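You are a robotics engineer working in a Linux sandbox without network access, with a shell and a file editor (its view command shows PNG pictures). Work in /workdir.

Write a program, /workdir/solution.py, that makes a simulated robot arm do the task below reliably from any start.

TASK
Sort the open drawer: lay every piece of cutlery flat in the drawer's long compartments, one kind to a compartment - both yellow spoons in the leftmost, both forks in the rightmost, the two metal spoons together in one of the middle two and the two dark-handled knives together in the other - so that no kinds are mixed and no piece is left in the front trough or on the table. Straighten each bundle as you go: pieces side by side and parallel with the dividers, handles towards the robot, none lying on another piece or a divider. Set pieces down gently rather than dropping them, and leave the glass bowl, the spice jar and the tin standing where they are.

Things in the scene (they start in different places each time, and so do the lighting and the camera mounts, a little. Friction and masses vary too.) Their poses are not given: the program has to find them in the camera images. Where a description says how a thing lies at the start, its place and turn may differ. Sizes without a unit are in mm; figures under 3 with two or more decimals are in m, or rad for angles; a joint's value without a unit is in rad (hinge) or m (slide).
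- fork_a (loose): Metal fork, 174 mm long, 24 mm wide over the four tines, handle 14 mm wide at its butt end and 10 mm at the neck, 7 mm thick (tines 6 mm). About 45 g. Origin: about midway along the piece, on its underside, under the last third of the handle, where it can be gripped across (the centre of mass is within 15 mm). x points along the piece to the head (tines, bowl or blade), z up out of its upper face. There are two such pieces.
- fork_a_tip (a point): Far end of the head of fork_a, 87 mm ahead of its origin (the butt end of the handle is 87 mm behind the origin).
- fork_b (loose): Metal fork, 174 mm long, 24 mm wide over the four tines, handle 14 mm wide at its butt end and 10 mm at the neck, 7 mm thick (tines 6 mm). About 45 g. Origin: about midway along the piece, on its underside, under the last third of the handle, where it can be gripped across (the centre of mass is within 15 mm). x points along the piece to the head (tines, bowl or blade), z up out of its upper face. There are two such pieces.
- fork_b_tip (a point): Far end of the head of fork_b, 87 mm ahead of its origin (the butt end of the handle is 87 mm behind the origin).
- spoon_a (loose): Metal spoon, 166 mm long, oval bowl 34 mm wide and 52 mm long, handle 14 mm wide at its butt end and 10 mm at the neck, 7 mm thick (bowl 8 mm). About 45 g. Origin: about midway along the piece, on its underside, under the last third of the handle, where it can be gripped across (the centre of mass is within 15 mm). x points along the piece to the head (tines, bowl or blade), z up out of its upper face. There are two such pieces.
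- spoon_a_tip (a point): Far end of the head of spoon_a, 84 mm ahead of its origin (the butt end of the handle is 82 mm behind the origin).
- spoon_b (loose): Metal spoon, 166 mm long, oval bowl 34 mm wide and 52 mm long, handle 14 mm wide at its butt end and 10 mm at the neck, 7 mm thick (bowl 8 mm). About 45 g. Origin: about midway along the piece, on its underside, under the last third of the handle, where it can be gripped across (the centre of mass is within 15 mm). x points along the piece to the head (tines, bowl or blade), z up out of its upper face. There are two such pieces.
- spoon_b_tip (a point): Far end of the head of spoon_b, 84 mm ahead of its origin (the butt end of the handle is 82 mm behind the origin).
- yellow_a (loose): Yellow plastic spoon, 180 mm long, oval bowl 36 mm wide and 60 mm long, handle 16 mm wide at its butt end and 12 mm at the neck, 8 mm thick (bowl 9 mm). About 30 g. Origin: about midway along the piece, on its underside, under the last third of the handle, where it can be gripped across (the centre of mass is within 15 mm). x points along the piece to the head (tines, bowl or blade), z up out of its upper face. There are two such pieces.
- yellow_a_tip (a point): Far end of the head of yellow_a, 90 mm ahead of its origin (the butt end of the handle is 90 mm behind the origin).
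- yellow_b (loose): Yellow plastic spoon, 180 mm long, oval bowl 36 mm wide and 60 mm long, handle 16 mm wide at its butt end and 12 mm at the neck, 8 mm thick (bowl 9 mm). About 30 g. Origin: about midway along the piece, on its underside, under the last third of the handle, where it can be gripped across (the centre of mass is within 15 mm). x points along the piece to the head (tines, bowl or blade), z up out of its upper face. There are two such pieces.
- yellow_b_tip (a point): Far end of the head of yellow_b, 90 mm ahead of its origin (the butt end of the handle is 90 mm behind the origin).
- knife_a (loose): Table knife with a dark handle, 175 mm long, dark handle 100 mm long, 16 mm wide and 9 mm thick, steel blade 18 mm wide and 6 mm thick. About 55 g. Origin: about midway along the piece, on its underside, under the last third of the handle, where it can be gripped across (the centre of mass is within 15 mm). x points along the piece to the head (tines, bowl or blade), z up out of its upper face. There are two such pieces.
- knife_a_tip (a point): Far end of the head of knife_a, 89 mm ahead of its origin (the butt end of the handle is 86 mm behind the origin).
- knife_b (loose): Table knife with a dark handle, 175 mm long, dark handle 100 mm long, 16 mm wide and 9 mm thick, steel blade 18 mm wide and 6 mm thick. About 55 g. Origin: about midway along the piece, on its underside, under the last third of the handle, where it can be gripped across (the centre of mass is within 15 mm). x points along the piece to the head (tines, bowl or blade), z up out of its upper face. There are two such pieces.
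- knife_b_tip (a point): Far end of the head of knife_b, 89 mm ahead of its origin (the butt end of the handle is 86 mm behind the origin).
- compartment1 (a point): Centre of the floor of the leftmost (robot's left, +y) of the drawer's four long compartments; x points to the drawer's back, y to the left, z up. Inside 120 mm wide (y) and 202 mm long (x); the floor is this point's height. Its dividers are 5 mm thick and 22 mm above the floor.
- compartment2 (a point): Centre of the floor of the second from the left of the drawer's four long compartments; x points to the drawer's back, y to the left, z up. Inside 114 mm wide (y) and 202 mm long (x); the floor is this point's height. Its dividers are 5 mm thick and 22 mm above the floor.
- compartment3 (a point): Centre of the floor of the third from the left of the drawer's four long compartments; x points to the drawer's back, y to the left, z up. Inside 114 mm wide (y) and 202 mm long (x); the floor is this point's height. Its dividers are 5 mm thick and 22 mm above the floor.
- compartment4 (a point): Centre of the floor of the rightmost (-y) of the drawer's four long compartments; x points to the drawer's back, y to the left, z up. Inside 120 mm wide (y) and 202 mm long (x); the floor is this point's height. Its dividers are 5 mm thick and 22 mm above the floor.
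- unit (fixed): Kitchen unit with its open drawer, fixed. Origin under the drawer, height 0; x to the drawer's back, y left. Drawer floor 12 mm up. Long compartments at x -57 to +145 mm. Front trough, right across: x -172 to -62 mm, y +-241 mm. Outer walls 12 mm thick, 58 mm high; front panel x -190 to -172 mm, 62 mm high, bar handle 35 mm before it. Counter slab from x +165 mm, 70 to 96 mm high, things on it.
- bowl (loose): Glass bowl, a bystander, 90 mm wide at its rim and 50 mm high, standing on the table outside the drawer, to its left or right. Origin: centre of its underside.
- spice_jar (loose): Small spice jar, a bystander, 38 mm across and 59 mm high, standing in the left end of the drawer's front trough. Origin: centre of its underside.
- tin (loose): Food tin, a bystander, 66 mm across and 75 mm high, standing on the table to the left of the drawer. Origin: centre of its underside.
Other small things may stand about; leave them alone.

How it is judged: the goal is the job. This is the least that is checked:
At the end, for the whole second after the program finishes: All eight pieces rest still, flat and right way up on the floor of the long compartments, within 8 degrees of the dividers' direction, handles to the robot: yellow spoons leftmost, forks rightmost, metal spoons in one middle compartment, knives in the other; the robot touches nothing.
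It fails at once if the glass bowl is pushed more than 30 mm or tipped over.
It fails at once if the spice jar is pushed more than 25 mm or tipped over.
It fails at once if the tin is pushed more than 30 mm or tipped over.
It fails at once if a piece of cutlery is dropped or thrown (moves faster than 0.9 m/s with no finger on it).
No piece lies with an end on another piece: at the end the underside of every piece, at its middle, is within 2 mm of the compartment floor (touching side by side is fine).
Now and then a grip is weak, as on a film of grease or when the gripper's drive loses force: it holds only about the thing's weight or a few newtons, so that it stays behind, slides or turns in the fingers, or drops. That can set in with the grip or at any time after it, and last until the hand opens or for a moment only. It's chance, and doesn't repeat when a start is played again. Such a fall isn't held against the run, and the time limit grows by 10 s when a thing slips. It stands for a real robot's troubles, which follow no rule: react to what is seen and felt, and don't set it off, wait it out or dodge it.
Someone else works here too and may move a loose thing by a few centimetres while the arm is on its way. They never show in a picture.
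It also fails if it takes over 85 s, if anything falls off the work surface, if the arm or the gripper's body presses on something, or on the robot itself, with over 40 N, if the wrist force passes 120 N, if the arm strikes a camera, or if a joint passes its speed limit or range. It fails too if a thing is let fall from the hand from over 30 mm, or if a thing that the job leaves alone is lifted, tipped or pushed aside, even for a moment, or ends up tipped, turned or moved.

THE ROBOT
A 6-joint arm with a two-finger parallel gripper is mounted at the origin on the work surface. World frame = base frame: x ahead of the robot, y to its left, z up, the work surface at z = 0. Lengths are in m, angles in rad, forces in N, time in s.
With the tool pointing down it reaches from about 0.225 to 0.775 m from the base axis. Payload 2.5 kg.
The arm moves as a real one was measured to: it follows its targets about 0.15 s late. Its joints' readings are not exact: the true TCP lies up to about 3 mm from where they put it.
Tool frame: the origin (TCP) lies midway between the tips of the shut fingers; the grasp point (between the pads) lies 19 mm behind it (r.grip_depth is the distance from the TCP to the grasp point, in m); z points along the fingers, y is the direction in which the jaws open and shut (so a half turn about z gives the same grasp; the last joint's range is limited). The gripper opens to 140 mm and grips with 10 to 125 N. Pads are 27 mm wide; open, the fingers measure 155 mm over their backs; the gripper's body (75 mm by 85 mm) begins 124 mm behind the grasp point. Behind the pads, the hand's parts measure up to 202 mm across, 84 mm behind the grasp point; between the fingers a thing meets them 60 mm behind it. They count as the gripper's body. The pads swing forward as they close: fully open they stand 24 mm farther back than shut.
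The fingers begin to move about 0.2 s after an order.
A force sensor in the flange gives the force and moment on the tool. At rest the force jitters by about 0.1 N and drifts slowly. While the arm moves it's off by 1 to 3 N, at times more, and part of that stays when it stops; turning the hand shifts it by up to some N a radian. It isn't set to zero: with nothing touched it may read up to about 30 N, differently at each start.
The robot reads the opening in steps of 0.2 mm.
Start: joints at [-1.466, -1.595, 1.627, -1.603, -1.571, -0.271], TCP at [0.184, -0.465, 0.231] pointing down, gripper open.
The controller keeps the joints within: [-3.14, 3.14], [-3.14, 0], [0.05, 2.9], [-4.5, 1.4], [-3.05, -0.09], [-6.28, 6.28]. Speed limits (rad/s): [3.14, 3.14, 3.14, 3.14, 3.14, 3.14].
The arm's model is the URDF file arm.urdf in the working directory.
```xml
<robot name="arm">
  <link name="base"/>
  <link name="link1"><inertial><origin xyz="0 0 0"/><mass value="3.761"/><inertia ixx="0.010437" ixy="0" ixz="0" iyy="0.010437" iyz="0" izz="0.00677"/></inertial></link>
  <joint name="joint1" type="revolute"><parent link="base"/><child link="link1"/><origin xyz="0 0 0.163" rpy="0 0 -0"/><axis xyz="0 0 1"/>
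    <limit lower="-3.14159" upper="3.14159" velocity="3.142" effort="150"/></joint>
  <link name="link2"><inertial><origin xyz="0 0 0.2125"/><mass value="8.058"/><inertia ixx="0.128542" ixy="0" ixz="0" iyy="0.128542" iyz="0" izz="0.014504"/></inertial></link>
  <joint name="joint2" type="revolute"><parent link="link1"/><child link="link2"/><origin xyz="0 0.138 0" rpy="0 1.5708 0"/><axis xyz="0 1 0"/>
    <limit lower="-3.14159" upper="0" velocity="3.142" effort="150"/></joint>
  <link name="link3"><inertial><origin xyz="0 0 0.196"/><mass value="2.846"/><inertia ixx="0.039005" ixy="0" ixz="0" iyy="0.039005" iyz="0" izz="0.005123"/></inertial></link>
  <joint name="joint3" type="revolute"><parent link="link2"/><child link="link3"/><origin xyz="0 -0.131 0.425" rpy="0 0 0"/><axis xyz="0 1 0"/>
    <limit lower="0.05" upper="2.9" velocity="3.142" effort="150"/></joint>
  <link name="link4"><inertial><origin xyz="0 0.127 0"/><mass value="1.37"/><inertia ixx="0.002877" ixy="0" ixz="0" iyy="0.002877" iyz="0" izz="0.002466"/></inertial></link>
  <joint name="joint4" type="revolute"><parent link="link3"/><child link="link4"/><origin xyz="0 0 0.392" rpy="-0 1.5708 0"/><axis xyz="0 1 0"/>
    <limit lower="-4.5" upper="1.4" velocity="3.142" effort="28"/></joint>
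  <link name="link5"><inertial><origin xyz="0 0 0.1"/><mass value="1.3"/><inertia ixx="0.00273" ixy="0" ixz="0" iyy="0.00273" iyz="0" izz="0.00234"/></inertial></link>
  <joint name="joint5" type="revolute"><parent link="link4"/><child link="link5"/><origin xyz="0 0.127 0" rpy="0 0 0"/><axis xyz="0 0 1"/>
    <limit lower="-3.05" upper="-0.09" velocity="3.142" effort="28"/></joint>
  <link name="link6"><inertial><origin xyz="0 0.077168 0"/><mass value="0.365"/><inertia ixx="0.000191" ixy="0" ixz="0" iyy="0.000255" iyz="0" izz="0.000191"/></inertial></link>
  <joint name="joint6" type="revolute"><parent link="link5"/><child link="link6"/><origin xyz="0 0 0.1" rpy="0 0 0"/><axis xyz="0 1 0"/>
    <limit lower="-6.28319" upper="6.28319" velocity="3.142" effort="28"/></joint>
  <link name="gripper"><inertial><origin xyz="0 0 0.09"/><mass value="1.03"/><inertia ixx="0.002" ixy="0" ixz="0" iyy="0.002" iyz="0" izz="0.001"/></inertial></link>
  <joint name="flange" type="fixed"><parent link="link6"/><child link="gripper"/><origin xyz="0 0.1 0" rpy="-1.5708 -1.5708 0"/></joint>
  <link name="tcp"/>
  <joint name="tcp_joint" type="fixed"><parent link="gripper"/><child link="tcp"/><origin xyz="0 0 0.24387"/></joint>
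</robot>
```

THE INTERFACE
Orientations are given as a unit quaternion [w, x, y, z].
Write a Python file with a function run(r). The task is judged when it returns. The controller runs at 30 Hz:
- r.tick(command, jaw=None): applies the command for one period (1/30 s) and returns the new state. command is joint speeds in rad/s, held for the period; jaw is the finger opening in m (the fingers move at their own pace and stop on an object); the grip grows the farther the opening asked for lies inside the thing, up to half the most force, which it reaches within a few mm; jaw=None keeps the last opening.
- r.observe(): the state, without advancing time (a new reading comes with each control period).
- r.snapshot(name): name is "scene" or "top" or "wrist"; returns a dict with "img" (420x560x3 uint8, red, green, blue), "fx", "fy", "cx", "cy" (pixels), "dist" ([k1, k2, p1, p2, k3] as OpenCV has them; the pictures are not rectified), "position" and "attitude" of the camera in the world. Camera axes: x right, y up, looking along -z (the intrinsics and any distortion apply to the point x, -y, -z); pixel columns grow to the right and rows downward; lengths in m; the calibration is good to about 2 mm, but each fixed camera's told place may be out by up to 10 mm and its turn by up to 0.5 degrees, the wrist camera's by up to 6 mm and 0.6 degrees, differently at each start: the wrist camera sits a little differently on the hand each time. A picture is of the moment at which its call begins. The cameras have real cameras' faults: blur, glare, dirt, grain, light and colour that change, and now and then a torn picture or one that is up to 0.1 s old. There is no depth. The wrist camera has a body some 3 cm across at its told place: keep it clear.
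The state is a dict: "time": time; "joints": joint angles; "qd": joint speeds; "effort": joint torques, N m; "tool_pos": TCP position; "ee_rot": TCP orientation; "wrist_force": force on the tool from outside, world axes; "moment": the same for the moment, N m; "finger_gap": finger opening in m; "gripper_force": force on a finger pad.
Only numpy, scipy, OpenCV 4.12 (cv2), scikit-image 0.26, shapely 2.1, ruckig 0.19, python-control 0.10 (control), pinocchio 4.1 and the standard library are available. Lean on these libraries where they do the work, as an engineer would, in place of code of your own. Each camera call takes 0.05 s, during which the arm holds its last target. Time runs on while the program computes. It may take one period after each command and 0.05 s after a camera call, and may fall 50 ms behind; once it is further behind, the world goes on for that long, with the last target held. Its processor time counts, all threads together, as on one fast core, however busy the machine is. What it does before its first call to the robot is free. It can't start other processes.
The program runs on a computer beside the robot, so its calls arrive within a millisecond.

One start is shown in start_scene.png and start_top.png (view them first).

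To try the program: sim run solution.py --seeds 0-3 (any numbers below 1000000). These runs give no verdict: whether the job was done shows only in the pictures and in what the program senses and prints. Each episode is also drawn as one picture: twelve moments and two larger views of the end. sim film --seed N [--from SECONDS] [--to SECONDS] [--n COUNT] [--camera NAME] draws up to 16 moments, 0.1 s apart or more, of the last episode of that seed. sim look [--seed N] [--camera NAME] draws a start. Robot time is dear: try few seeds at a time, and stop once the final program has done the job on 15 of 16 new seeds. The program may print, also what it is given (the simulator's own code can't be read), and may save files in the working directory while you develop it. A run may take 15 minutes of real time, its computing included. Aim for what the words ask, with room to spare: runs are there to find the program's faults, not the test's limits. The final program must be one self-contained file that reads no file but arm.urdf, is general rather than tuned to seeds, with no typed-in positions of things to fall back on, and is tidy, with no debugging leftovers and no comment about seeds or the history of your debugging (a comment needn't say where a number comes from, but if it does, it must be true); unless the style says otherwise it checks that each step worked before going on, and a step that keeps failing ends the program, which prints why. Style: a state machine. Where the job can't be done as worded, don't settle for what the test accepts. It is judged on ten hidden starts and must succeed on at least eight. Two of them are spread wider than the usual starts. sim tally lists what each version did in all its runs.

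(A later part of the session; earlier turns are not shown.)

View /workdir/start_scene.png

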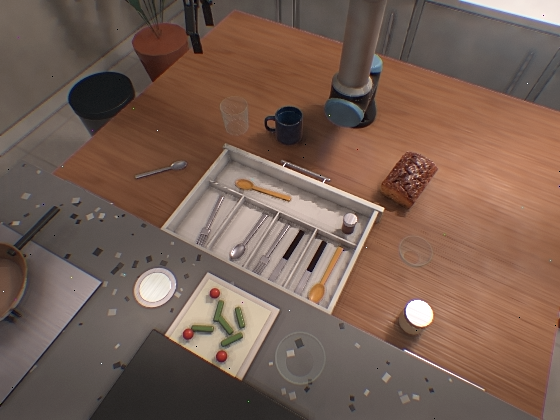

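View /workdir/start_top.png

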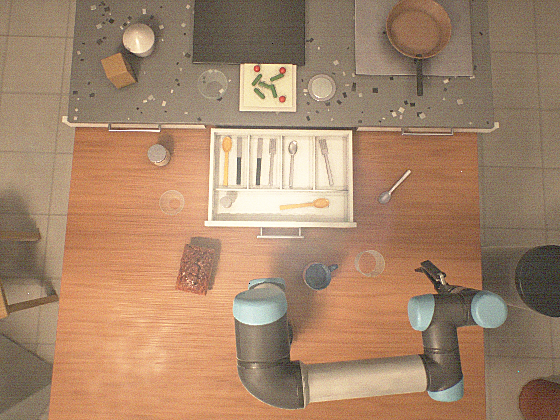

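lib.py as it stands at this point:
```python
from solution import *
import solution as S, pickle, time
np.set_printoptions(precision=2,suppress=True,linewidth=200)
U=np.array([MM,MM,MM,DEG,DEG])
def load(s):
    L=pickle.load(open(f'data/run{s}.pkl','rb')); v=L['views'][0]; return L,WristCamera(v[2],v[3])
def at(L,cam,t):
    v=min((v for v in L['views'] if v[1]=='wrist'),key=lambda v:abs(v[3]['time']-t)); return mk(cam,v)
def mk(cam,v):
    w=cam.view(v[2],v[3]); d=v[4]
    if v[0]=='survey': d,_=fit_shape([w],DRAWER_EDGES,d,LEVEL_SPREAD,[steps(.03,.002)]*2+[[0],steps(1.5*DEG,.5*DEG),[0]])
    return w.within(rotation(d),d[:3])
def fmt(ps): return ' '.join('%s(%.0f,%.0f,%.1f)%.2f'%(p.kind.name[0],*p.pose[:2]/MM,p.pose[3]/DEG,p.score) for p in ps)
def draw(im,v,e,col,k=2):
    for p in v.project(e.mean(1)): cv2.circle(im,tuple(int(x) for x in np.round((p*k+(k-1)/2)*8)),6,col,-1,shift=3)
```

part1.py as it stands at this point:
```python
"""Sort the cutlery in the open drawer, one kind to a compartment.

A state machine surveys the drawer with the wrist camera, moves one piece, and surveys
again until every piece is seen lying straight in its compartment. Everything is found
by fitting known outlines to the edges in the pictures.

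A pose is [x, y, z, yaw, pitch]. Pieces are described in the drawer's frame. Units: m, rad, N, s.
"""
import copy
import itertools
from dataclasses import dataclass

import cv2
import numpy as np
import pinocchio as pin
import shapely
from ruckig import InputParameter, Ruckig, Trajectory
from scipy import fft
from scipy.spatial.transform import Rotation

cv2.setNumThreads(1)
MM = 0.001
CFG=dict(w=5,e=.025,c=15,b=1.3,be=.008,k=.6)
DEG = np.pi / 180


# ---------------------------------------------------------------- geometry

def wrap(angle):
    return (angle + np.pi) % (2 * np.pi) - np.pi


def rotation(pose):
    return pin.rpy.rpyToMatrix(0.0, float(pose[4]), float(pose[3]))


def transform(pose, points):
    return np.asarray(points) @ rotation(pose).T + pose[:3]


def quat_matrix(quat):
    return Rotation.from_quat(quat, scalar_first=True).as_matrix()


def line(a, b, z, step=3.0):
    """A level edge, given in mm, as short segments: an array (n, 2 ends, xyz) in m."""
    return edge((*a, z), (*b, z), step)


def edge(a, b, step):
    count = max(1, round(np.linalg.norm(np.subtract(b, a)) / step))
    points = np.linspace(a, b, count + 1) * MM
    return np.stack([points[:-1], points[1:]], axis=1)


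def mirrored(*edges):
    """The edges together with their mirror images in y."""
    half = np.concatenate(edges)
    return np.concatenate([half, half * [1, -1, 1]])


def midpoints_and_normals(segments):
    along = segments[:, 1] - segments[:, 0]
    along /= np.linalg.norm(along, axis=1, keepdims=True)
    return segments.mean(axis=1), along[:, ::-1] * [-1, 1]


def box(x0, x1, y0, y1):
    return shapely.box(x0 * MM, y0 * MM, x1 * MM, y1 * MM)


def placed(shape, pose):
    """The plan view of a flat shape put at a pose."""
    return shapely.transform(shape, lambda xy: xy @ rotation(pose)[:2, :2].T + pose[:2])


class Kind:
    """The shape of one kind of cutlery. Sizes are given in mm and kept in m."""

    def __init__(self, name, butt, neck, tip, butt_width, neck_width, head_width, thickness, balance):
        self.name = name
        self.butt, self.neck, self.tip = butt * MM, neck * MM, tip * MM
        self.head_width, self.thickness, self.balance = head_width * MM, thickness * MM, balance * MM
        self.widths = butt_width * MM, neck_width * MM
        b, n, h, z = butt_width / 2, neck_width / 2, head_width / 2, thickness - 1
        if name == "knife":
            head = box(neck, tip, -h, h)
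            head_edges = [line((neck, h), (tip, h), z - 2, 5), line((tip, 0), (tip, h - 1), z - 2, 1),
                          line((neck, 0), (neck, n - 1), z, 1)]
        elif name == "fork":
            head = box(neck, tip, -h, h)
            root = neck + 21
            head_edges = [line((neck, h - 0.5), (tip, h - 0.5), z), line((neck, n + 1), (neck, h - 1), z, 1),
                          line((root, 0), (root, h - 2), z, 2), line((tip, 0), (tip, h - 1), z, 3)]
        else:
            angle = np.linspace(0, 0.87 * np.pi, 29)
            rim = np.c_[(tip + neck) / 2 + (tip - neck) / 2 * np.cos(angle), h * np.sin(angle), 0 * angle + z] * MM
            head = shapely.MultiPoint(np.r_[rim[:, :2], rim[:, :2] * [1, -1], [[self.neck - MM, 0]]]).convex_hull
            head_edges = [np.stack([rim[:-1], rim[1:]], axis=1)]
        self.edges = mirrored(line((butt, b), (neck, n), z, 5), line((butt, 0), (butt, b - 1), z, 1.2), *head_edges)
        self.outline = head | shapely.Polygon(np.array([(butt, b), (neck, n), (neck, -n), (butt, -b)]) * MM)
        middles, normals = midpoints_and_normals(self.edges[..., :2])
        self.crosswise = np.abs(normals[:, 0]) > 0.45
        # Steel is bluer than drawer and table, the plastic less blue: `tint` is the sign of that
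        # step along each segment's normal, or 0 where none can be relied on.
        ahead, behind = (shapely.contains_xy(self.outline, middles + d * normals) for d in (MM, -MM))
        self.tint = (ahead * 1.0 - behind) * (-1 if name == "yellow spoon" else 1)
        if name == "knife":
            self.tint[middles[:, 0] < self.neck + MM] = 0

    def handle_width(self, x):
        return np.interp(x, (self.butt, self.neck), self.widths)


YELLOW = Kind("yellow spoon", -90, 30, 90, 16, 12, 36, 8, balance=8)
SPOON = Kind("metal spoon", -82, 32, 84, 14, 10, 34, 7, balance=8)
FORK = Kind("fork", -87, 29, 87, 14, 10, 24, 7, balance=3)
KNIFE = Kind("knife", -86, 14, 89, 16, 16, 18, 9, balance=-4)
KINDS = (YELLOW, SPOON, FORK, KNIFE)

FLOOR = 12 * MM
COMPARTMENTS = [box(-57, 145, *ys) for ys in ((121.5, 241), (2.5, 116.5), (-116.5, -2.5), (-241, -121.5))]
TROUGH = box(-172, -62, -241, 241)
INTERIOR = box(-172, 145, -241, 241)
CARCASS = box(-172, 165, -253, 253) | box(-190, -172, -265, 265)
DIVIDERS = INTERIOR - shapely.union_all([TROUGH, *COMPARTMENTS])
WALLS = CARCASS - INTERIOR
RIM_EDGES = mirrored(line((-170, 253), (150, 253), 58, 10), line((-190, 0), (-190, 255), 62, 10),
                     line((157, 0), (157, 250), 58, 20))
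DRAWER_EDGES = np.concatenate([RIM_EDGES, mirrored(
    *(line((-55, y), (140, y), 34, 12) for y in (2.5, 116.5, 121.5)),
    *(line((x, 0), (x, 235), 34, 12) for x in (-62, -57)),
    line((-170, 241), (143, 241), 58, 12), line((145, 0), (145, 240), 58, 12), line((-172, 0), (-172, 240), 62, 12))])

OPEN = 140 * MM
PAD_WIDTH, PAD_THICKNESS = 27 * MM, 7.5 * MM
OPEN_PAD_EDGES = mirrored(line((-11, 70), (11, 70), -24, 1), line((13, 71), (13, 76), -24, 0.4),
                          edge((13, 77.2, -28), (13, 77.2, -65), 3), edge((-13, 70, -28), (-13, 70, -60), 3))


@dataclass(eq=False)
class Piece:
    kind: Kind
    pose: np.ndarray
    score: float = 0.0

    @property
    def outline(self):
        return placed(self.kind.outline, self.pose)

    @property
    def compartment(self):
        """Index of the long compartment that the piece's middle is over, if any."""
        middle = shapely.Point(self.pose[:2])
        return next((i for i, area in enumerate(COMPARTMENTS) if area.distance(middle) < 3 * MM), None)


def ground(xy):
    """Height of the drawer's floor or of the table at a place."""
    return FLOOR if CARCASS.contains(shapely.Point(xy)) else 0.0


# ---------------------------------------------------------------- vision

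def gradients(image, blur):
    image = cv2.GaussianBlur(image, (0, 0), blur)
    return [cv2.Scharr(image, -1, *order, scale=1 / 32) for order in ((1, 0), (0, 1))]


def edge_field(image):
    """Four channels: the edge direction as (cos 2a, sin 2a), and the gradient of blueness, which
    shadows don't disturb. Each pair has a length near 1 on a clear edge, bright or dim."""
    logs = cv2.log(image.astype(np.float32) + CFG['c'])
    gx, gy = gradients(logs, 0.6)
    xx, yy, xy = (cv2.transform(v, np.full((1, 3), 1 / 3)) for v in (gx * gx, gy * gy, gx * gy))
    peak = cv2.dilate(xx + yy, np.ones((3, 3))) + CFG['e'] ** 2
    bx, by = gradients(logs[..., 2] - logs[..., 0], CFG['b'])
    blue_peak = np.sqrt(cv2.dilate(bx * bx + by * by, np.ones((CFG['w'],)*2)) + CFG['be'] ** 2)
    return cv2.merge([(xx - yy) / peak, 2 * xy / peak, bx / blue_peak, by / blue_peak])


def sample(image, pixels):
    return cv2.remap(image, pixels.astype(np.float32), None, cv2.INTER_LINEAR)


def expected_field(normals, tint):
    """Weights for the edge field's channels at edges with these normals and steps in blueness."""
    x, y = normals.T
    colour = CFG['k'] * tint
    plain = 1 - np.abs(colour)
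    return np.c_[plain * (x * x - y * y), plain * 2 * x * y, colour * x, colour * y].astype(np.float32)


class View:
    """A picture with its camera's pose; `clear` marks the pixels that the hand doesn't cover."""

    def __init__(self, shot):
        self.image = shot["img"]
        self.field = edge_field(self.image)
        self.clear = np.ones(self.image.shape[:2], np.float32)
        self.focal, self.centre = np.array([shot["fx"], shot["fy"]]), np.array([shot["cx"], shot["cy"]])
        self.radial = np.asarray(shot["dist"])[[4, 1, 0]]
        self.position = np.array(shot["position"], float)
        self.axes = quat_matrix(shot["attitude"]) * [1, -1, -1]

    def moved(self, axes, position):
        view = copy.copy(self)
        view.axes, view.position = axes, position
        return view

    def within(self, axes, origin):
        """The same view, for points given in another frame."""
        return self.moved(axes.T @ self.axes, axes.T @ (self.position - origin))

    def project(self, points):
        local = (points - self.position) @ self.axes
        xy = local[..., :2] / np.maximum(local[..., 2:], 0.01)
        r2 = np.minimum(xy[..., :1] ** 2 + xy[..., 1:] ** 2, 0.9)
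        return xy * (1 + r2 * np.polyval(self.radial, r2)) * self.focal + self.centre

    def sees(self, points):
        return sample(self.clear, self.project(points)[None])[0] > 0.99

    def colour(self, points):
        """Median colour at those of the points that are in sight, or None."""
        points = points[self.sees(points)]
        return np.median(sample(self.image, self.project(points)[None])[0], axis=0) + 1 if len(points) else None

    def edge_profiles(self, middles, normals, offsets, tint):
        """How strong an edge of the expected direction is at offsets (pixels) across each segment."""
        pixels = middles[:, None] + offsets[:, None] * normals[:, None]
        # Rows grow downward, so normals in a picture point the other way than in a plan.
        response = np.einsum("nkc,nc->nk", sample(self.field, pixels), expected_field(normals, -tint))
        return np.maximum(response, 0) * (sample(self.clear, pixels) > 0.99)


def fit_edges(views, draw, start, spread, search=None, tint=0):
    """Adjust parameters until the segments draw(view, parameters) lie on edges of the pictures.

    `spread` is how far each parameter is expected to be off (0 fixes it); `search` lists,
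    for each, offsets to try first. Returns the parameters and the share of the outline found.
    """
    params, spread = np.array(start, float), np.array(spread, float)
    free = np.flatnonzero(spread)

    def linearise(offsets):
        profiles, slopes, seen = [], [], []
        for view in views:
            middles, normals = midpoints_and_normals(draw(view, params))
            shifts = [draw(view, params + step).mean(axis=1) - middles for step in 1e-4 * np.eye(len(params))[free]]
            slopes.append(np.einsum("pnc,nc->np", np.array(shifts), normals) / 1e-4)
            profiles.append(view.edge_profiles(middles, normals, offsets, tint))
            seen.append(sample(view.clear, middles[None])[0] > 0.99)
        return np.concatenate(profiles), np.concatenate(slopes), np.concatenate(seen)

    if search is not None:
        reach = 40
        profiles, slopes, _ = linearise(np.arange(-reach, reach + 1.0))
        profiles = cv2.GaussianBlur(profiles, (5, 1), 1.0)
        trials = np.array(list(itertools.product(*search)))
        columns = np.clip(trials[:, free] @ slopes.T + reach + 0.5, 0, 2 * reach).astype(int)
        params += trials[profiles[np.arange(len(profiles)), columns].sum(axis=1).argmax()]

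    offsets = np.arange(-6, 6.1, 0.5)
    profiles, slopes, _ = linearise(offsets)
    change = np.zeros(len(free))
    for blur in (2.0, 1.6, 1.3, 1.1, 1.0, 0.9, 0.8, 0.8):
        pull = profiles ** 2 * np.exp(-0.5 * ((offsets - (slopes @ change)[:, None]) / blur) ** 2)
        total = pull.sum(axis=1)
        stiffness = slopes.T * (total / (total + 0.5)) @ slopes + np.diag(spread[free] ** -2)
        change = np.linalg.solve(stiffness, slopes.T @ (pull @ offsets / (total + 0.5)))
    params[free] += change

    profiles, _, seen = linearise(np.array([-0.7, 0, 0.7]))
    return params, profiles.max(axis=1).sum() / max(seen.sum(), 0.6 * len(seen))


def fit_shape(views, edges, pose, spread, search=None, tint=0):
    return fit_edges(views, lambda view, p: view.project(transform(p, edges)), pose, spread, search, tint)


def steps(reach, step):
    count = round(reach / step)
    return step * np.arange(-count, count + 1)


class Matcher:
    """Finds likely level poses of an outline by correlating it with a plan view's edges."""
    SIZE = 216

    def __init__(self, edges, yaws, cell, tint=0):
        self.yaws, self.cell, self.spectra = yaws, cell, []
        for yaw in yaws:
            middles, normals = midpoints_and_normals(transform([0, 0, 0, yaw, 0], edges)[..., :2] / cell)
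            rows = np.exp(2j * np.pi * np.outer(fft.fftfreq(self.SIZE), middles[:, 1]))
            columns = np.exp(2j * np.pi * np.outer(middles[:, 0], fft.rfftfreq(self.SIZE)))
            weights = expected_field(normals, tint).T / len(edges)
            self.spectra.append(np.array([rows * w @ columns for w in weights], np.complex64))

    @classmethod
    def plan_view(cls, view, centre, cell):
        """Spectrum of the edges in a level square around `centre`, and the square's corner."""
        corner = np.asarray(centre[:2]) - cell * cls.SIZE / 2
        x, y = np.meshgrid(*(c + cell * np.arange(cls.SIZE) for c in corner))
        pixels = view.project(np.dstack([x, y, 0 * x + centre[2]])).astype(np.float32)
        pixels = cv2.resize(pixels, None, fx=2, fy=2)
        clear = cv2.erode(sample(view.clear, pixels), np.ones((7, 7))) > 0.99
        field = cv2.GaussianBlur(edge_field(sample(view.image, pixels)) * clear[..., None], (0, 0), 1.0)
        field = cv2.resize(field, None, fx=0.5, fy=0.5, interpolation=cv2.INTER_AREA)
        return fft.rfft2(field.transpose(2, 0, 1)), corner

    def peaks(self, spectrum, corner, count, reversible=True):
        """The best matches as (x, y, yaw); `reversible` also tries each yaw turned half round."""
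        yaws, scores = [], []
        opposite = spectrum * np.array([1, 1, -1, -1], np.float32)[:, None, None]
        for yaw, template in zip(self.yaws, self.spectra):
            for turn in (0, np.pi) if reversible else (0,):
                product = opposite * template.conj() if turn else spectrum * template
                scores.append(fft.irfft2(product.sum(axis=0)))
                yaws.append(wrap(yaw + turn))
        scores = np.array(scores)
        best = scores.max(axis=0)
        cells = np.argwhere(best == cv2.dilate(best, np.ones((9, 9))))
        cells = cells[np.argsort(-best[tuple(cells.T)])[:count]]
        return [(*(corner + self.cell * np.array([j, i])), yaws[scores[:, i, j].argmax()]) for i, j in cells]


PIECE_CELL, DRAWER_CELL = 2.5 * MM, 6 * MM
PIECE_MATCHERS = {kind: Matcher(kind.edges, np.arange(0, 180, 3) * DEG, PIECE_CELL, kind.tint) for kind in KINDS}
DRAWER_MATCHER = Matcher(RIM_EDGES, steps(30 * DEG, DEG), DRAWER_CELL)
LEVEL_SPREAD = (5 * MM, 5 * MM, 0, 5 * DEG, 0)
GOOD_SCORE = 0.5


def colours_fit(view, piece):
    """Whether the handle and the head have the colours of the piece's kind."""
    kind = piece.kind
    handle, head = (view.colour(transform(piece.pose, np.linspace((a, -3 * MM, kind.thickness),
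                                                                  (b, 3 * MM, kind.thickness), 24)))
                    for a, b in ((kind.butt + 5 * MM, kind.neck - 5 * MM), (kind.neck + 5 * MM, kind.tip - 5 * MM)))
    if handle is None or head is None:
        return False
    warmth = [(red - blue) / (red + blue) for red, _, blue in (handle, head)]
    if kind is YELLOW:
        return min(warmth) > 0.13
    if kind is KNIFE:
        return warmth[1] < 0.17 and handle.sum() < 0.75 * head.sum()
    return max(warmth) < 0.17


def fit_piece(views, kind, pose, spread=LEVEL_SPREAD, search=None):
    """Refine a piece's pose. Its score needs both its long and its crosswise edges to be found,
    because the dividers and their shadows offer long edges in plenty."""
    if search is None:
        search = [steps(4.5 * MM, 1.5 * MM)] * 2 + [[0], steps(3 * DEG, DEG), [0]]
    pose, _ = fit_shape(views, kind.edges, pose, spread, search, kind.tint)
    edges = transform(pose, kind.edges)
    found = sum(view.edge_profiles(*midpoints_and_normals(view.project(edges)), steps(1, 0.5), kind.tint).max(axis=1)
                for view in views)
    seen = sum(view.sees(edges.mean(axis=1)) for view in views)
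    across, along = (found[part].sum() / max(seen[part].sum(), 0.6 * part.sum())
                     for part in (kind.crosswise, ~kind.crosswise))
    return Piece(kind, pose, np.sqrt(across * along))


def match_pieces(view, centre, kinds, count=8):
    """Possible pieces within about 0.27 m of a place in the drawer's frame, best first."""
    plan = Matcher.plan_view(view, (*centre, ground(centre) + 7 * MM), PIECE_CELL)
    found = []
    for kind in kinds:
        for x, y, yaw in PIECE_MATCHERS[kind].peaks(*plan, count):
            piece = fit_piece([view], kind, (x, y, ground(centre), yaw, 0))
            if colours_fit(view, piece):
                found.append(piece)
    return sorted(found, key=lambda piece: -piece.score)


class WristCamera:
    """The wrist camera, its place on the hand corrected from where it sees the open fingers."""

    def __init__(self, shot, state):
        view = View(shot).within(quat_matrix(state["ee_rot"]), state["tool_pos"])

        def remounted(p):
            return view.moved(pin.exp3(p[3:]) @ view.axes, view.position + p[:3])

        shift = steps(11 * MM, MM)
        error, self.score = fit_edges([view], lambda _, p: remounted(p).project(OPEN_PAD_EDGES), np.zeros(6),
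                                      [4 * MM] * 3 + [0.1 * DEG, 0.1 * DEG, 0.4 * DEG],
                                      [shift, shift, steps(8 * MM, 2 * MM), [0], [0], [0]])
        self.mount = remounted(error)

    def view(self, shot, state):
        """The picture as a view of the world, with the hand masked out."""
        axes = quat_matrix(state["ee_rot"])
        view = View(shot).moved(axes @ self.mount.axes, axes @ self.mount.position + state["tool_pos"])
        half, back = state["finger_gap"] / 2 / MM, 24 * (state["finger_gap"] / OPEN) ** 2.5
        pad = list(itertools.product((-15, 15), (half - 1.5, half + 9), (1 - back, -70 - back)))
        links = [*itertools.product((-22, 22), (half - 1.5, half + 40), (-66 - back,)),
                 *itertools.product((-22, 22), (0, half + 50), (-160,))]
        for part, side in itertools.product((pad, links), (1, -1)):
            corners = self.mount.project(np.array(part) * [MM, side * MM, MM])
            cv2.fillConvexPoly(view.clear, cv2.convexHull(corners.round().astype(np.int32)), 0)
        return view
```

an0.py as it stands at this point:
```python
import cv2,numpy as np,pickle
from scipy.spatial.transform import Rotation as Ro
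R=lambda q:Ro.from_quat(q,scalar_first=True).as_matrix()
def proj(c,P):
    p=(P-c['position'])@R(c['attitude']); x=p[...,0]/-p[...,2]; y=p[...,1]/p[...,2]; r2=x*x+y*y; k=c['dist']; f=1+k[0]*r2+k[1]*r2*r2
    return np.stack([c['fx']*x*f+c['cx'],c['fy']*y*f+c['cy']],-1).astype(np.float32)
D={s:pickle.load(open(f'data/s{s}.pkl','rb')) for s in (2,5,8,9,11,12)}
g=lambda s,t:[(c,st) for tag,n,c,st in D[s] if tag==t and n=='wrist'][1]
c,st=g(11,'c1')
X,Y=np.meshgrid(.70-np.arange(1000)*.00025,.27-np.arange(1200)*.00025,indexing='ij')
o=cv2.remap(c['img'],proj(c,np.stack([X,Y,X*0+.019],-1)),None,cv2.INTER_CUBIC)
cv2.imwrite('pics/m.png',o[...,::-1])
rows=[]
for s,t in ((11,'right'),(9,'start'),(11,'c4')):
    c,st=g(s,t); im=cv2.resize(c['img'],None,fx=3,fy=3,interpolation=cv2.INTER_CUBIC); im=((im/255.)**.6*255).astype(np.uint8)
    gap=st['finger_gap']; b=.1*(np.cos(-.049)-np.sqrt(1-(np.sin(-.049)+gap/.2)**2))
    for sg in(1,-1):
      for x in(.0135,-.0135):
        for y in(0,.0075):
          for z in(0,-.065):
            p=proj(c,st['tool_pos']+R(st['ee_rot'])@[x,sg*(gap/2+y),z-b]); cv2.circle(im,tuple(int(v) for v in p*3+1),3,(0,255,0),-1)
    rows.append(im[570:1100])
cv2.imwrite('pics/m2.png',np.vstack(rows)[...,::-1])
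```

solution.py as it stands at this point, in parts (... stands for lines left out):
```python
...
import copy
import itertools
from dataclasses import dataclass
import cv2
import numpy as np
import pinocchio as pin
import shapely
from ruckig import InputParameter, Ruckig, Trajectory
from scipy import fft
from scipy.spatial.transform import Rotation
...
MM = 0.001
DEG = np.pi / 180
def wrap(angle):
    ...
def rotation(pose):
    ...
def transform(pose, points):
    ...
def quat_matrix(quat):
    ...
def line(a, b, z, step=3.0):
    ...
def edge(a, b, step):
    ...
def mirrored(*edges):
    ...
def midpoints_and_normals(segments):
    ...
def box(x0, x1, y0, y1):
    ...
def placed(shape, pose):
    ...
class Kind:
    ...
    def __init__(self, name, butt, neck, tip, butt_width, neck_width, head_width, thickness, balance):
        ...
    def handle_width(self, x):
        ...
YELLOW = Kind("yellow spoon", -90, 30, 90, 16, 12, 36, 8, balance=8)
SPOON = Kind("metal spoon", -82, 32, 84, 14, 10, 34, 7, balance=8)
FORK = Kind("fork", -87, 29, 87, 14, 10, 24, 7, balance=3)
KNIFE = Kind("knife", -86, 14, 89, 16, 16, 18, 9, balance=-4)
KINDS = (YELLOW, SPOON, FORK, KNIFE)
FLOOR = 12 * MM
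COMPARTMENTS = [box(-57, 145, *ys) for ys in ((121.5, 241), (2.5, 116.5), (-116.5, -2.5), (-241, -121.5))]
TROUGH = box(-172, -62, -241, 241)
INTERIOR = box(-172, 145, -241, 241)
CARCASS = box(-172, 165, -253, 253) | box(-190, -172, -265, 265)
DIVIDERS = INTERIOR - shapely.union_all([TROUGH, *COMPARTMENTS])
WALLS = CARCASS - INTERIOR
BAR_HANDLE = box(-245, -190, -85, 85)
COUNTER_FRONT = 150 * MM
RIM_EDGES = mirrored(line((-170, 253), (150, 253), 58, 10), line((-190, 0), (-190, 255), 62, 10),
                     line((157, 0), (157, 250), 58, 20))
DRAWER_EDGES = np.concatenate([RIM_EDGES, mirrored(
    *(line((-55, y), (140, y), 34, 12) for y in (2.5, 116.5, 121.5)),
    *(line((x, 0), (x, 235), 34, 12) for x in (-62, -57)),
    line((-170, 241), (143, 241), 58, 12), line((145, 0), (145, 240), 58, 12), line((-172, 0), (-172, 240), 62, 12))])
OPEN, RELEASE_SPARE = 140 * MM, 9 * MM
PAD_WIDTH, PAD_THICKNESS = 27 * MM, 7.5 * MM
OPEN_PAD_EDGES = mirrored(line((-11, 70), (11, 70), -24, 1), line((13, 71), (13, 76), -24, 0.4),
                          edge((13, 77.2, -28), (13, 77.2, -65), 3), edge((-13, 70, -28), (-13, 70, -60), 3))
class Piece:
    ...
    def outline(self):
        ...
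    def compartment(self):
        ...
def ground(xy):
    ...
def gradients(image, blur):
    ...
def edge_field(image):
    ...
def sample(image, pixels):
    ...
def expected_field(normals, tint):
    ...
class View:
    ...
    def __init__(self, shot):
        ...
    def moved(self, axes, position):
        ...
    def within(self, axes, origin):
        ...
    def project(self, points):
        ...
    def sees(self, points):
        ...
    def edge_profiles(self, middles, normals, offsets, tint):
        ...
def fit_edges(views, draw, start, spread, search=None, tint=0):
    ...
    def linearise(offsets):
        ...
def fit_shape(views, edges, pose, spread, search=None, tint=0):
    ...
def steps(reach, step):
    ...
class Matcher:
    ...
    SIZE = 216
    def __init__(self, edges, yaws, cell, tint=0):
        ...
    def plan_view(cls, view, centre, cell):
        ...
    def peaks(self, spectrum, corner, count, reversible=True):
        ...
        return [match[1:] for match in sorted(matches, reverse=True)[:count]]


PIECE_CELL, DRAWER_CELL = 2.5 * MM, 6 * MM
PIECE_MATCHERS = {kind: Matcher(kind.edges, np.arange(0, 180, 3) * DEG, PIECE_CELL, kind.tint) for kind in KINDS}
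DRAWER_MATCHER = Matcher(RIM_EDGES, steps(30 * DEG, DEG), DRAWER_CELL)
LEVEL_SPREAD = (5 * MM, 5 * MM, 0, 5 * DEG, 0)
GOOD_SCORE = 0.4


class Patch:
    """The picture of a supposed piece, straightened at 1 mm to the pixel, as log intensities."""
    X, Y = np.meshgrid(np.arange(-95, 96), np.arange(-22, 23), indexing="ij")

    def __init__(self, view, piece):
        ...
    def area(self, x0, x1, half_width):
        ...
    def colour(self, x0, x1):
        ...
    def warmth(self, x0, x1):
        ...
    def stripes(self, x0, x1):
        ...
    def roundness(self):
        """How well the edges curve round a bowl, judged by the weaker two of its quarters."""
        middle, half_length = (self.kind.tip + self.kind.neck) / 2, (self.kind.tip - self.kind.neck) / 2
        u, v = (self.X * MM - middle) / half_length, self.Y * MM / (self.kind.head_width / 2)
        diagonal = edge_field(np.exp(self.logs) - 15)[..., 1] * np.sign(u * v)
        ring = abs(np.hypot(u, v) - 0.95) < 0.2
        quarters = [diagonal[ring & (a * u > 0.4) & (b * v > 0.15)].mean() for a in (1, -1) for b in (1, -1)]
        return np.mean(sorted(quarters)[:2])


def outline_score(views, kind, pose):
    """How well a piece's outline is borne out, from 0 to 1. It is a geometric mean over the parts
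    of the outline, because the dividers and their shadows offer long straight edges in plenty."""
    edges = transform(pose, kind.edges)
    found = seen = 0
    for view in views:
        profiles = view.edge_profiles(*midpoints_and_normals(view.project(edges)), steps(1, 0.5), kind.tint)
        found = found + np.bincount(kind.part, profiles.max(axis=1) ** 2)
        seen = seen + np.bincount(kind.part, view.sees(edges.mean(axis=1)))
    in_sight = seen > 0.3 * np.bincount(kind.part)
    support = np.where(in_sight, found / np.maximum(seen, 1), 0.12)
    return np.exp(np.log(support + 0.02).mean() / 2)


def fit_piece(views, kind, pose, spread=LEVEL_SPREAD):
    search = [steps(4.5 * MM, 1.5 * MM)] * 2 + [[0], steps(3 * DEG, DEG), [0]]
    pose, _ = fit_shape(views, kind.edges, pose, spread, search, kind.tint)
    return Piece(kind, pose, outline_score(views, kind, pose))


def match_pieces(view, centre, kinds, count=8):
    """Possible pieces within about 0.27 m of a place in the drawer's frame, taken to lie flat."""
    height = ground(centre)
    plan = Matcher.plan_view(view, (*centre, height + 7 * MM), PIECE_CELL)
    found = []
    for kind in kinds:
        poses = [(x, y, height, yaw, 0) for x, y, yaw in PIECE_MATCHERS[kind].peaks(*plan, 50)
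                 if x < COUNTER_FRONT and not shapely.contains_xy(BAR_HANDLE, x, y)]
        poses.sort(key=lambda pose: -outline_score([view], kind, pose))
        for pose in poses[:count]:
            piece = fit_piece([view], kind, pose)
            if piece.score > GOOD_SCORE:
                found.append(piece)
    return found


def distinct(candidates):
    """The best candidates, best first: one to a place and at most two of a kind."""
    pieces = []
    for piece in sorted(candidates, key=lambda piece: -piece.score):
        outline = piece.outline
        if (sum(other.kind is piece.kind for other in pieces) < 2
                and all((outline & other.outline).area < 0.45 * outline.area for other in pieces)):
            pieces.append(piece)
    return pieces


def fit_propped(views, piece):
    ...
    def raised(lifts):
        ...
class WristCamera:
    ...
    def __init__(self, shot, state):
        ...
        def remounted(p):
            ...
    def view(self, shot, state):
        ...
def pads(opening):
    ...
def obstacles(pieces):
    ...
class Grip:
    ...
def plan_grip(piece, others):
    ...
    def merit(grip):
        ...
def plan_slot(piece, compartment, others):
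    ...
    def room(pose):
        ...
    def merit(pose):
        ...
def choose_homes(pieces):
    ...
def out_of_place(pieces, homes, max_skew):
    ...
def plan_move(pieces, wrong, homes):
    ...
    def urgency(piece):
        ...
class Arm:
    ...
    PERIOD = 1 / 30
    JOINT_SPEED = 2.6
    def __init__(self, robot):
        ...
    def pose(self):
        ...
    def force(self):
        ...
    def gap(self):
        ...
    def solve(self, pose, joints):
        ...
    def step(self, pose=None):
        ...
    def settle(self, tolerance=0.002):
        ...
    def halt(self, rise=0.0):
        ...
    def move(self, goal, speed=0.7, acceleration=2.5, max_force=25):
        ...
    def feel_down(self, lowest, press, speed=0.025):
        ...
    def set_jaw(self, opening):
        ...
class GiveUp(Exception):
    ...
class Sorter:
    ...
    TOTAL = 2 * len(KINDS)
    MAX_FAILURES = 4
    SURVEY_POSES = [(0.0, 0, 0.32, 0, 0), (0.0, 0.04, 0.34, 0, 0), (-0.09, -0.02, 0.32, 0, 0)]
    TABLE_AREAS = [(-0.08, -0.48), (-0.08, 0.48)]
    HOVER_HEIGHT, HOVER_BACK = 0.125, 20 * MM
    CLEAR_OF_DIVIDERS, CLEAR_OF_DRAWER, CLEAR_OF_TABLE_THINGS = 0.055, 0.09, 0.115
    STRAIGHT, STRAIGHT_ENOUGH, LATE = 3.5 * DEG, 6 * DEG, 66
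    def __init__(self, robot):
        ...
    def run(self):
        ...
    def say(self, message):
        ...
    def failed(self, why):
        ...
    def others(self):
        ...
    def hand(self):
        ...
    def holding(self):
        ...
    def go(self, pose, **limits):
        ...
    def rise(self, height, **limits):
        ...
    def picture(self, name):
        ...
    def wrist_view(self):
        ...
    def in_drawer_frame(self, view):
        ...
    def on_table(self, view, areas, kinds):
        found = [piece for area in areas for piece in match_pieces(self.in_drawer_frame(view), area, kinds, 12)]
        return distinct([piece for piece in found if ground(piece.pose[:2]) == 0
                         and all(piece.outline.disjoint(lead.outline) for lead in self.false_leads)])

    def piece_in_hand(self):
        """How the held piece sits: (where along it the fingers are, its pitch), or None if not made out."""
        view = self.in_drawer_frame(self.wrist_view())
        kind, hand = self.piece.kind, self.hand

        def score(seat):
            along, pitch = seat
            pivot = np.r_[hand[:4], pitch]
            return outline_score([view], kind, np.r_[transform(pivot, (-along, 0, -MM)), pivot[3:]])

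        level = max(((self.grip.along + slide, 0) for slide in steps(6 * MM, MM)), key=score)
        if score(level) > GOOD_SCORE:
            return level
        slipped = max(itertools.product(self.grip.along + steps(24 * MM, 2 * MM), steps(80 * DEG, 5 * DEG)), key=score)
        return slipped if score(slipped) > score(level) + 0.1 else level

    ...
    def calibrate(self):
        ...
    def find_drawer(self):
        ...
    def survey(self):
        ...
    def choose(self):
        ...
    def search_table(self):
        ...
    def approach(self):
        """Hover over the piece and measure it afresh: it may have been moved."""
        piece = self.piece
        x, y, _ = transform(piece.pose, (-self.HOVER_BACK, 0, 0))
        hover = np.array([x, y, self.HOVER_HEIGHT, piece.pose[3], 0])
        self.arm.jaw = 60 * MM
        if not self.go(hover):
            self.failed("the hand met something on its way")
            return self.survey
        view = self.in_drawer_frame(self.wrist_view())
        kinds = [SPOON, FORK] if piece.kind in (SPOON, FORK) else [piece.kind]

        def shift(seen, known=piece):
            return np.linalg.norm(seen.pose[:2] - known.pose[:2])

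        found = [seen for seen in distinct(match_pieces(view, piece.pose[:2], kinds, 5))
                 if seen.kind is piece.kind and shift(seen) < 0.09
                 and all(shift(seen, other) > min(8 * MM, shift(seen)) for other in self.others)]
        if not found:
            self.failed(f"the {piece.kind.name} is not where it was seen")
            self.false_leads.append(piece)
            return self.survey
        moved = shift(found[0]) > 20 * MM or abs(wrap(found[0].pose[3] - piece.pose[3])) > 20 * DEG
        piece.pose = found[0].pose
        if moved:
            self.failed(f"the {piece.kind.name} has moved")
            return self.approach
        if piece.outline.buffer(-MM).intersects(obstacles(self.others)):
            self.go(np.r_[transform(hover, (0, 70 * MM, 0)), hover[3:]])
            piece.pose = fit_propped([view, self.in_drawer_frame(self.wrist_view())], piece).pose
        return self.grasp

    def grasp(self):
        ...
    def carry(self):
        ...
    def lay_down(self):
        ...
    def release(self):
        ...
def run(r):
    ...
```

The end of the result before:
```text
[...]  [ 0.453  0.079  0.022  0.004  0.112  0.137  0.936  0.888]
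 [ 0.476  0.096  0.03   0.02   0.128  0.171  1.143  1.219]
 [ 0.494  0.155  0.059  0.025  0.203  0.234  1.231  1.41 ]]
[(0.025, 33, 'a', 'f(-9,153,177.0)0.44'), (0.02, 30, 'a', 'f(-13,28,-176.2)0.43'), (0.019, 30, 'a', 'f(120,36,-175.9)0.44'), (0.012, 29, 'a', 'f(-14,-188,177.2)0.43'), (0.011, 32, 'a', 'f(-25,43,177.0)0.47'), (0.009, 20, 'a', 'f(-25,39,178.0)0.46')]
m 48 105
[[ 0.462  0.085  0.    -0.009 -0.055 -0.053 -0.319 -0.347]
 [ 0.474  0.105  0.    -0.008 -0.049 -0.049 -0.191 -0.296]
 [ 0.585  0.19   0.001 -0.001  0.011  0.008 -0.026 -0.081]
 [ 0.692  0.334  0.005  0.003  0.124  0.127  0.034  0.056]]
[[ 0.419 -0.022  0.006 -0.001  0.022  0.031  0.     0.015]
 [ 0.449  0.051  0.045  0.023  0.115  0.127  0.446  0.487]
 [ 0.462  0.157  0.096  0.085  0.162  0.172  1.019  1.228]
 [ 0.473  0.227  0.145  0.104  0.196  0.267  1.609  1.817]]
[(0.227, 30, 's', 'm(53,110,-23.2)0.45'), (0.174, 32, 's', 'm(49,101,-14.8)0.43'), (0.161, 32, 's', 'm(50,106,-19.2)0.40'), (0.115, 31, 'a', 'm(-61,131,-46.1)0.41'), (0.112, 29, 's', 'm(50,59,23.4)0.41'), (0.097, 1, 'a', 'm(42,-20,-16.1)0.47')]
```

```bash
cd /workdir; python3 - <<'E'
s=open('solution.py').read()
def rep(a,b):
    global s
    assert a in s,a
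    s=s.replace(a,b)
rep('''        return np.mean(sorted(quarters)[:2])
''','''        return np.mean(sorted(quarters)[:2])

    def likeness(self):
        """What the marks of the kind add to a match's score, or take from it."""
        handle, head = self.warmth(-50, 10), self.warmth(35, 55)
        darker = np.mean(self.colour(20, 35) - self.colour(-7, 8))
        if self.kind is YELLOW:
            return np.interp(min(handle, head), (0.15, 0.3), (-0.5, 0)) + np.interp(self.roundness(), (0, 0.1), (-0.15, 0))
        if self.kind is KNIFE:
            across = np.median(self.area(-70, 8, 14), axis=0).mean(axis=1)
            darker = min(darker, (across[0] + across[-1]) / 2 - across[14])
            return np.interp(head, (0.25, 0.4), (0, -0.5)) + np.interp(darker, (0.05, 0.25), (-0.3, 0))
        steel = np.interp(max(handle, head, darker), (0.25, 0.4), (0, -0.5))
        if self.kind is FORK:
            return steel + np.interp(self.stripes(58, 78) - self.stripes(34, 46), (0.005, 0.035), (-0.2, 0.2))
        return steel + np.interp(self.roundness(), (0.02, 0.11), (-0.2, 0.12))
''')
rep('''        poses.sort(key=lambda pose: -outline_score([view], kind, pose))
        for pose in poses[:count]:
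            piece = fit_piece([view], kind, pose)
''','''        poses[count // 2:] = sorted(poses[count // 2:], key=lambda pose: -outline_score([view], kind, pose))
        for pose in poses[:count]:
            piece = fit_piece([view], kind, pose)
            piece.score += Patch(view, piece).likeness()
''')
rep("kinds, count=8)","kinds, count=10)"); rep("kinds, 5))","kinds))"); rep("kinds, 12)","kinds, 16)"); rep("*plan, 50)","*plan, 40)")
rep("GOOD_SCORE = 0.4","GOOD_SCORE = 0.5"); rep("0.45 * outline.area","0.35 * outline.area")
rep("if score(level) > GOOD_SCORE","if score(level) > 0.4")
open('solution.py','w').write(s)
E
sed -i 's/>.45\*p/>.35*p/' ev.py; OPENBLAS_NUM_THREADS=1 python3 ev.py "[{}]"
cat > an7.py <<'E'
from lib import *
S.GOOD_SCORE=0.2
def tops():
    for s in [1,*range(20,34)]: yield s,[v for v in load(s)[0]['views'] if v[1]=='top'][0][2]
    for s in (2,5,8,9,11,12):
        c=[c for t,n,c,_ in pickle.load(open(f'data/s{s}.pkl','rb')) if n=='top']; yield s,{**c[0],'img':np.median([x['img'] for x in c],0).astype(np.uint8)}
for s,c in tops():
    view=View(c); f = view.axes[:, 2]; centre = view.position + f * (58 * MM - view.position[2]) / f[2]
    peaks = DRAWER_MATCHER.peaks(*Matcher.plan_view(view, centre, DRAWER_CELL), 4, reversible=False)
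    fs=sorted((fit_shape([view], DRAWER_EDGES, (x, y, 0, yaw, 0), LEVEL_SPREAD) for x, y, yaw in peaks), key=lambda fit: -fit[1]); d=fs[0][0]
    v=view.within(rotation(d),d[:3]); t=time.process_time()
    ps=[p for a in Sorter.TABLE_AREAS for p in match_pieces(v,a,[SPOON],16) if ground(p.pose[:2])==0]
    print(s,(d/U)[[0,1,3]],'%.2f %.2f'%(fs[0][1],fs[1][1]),fmt(distinct(ps)),round(time.process_time()-t,2))
E
OPENBLAS_NUM_THREADS=1 python3 an7.py
```

```text
{}
   y T[0.   0.75 0.76 0.78] F[-0.4  -0.31 -0.3  -0.28] R[-0.17  0.44  0.45  0.49] dev [0.16 0.17] [0.56 0.81]
         T [(0.0, 30, 's', ('y', -107.0, -127.0, -91.5)), (0.48, 30, 's', ('y', -107.0, -127.0, -91.5)), (0.71, 20, 's', ('y', -112.0, -115.0, 89.1))]
         F [(-0.4, 24, 's', 'y(-95,237,-120.4)0.40'), (-0.32, 1, 's', 'y(-225,162,94.1)0.32'), (-0.31, 29, 's', 'y(-225,-163,-93.9)0.31')]
         R [(-0.17, 30, 's', 'y(-106,-123,95.9)0.17'), (0.3, 30, 's', 'y(-107,-121,94.7)0.18'), (0.4, 31, 's', 'y(-120,-6,92.3)0.40')]
   k T[0.49 0.6  0.65 0.67] F[-0.42 -0.23 -0.2  -0.19] R[0.07 0.17 0.17 0.18] dev [0.85 0.27] [3.36 1.1 ]
         T [(0.49, 28, 's', ('k', 44, -36, 0)), (0.55, 28, 's', ('k', 44, -36, 0)), (0.59, 28, 'a', ('k', 44, -36, 0))]
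         F [(-0.42, 1, 'a', 'k(60,118,174.4)0.42'), (-0.35, 22, 'a', 'k(137,-226,-82.2)0.35'), (-0.27, 25, 'a', 'k(66,-234,-0.6)0.27')]
         R [(0.07, 33, 'a', 'k(-25,37,178.6)0.59'), (0.12, 24, 'a', 'k(-34,40,177.9)0.55'), (0.14, 33, 's', 'k(-24,37,178.5)0.58')]
   f T[0.   0.56 0.62 0.66] F[-0.35 -0.23 -0.22 -0.2 ] R[0.14 0.26 0.35 0.43] dev [0.98 0.56] [3.77 2.37]
         T [(0.0, 24, 's', ('f', 44, -170, -12)), (0.0, 24, 'a', ('f', 44, 153, 0)), (0.52, 33, 's', ('f', 42.0, 151.0, -0.4))]
         F [(-0.35, 25, 's', 'f(66,-14,3.3)0.35'), (-0.24, 28, 'a', 'f(137,-94,-88.8)0.24'), (-0.23, 32, 'a', 'f(-9,210,178.0)0.23')]
         R [(0.14, 30, 's', 'f(28,-165,-14.5)0.58'), (0.16, 30, 's', 'f(29,-165,-14.5)0.58'), (0.21, 33, 'a', 'f(-9,153,177.0)0.50')]
   m T[0.27 0.59 0.62 0.64] F[-0.36 -0.34 -0.33 -0.28] R[0.09 0.22 0.36 0.41] dev [1.02 0.56] [3.91 2.07]
         T [(0.27, 28, 'a', ('m', 46.0, 79.0, 0.3)), (0.51, 28, 's', ('m', 46.0, 79.0, 0.3)), (0.58, 24, 'a', ('m', 42, -38, 0))]
         F [(-0.36, 26, 'a', 'm(40,107,-157.0)0.36'), (-0.36, 25, 's', 'm(43,121,-29.0)0.36'), (-0.34, 1, 's', 'm(40,6,162.0)0.34')]
         R [(0.09, 1, 'a', 'm(42,-20,-16.1)0.55'), (0.16, 32, 's', 'm(49,101,-14.8)0.55'), (0.16, 30, 's', 'm(53,110,-23.2)0.57')]
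1 [545.98  33.53   2.07] 0.70 0.41 m(-132,-391,140.7)0.88 m(90,254,-3.6)0.25 0.17
20 [545.77 -10.79   0.07] 0.69 0.33 m(-64,440,-91.3)0.88 m(91,-256,4.1)0.26 0.19
21 [570.33   5.25  -1.95] 0.67 0.42 m(-117,456,22.5)0.82 m(-107,267,-180.8)0.22 0.19
22 [548.62 -16.09   0.35] 0.76 0.28 m(-142,387,-45.9)0.83 m(92,254,-3.5)0.23 0.19
23 [558.73   8.76  -2.48] 0.63 0.44 m(-196,431,-47.4)0.78 m(91,-264,3.6)0.21 0.2
24 [540.4    9.71   0.06] 0.76 0.56 m(-84,-397,-136.9)0.83 m(-107,254,-180.2)0.20 0.19
25 [535.61 -20.15  -0.23] 0.74 0.48 m(-98,429,121.1)0.77 m(-105,-255,-178.6)0.22 0.2
26 [540.73  -6.61   0.48] 0.73 0.33 m(17,335,-23.9)0.79 m(88,-253,3.6)0.23 0.19
27 [565.64 -13.84  -0.6 ] 0.68 0.39 m(-106,416,-160.4)0.86 m(92,-254,3.4)0.23 0.2
28 [558.77  27.64  -1.63] 0.75 0.26 m(-64,434,-156.0)0.79 0.21
29 [540.54   0.4   -0.79] 0.78 0.58 m(-50,322,-15.0)0.82 m(-107,256,-181.2)0.22 0.22
30 [538.19  -4.89   0.82] 0.76 0.53 m(-116,-432,138.9)0.74 m(-104,255,177.9)0.21 0.21
31 [592.69 -14.47  -0.09] 0.61 0.43 m(-214,464,-72.3)0.85 m(75,-254,3.5)0.21 0.19
32 [558.96  19.94  -0.95] 0.60 0.44 m(-169,422,-126.4)0.70 m(74,255,-3.8)0.21 0.19
33 [566.68   0.96  -1.59] 0.67 0.50 m(-28,-445,84.9)0.82 m(73,255,-3.3)0.21 0.19
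2 [559.3   -6.3   -2.09] 0.75 0.51 m(-94,509,-72.0)0.76 m(-107,-256,-178.2)0.23 0.19
5 [559.1   11.05  -1.55] 0.70 0.53 m(-148,345,-34.8)0.79 m(-317,-628,66.2)0.28 0.19
8 [550.56  13.86   1.14] 0.70 0.46 m(-57,397,141.9)0.88 m(-108,-258,-177.8)0.31 0.19
9 [573.37  -6.65   0.93] 0.52 0.36 m(-154,-404,169.1)0.88 m(-106,257,177.0)0.21 0.13
11 [532.22   0.07  -2.12] 0.42 0.26 m(-15,-458,51.8)0.83 0.16
12 [549.3   26.36  -1.66] 0.66 0.46 m(-199,-350,-9.3)0.86 m(-107,-257,-177.3)0.24 0.19
```

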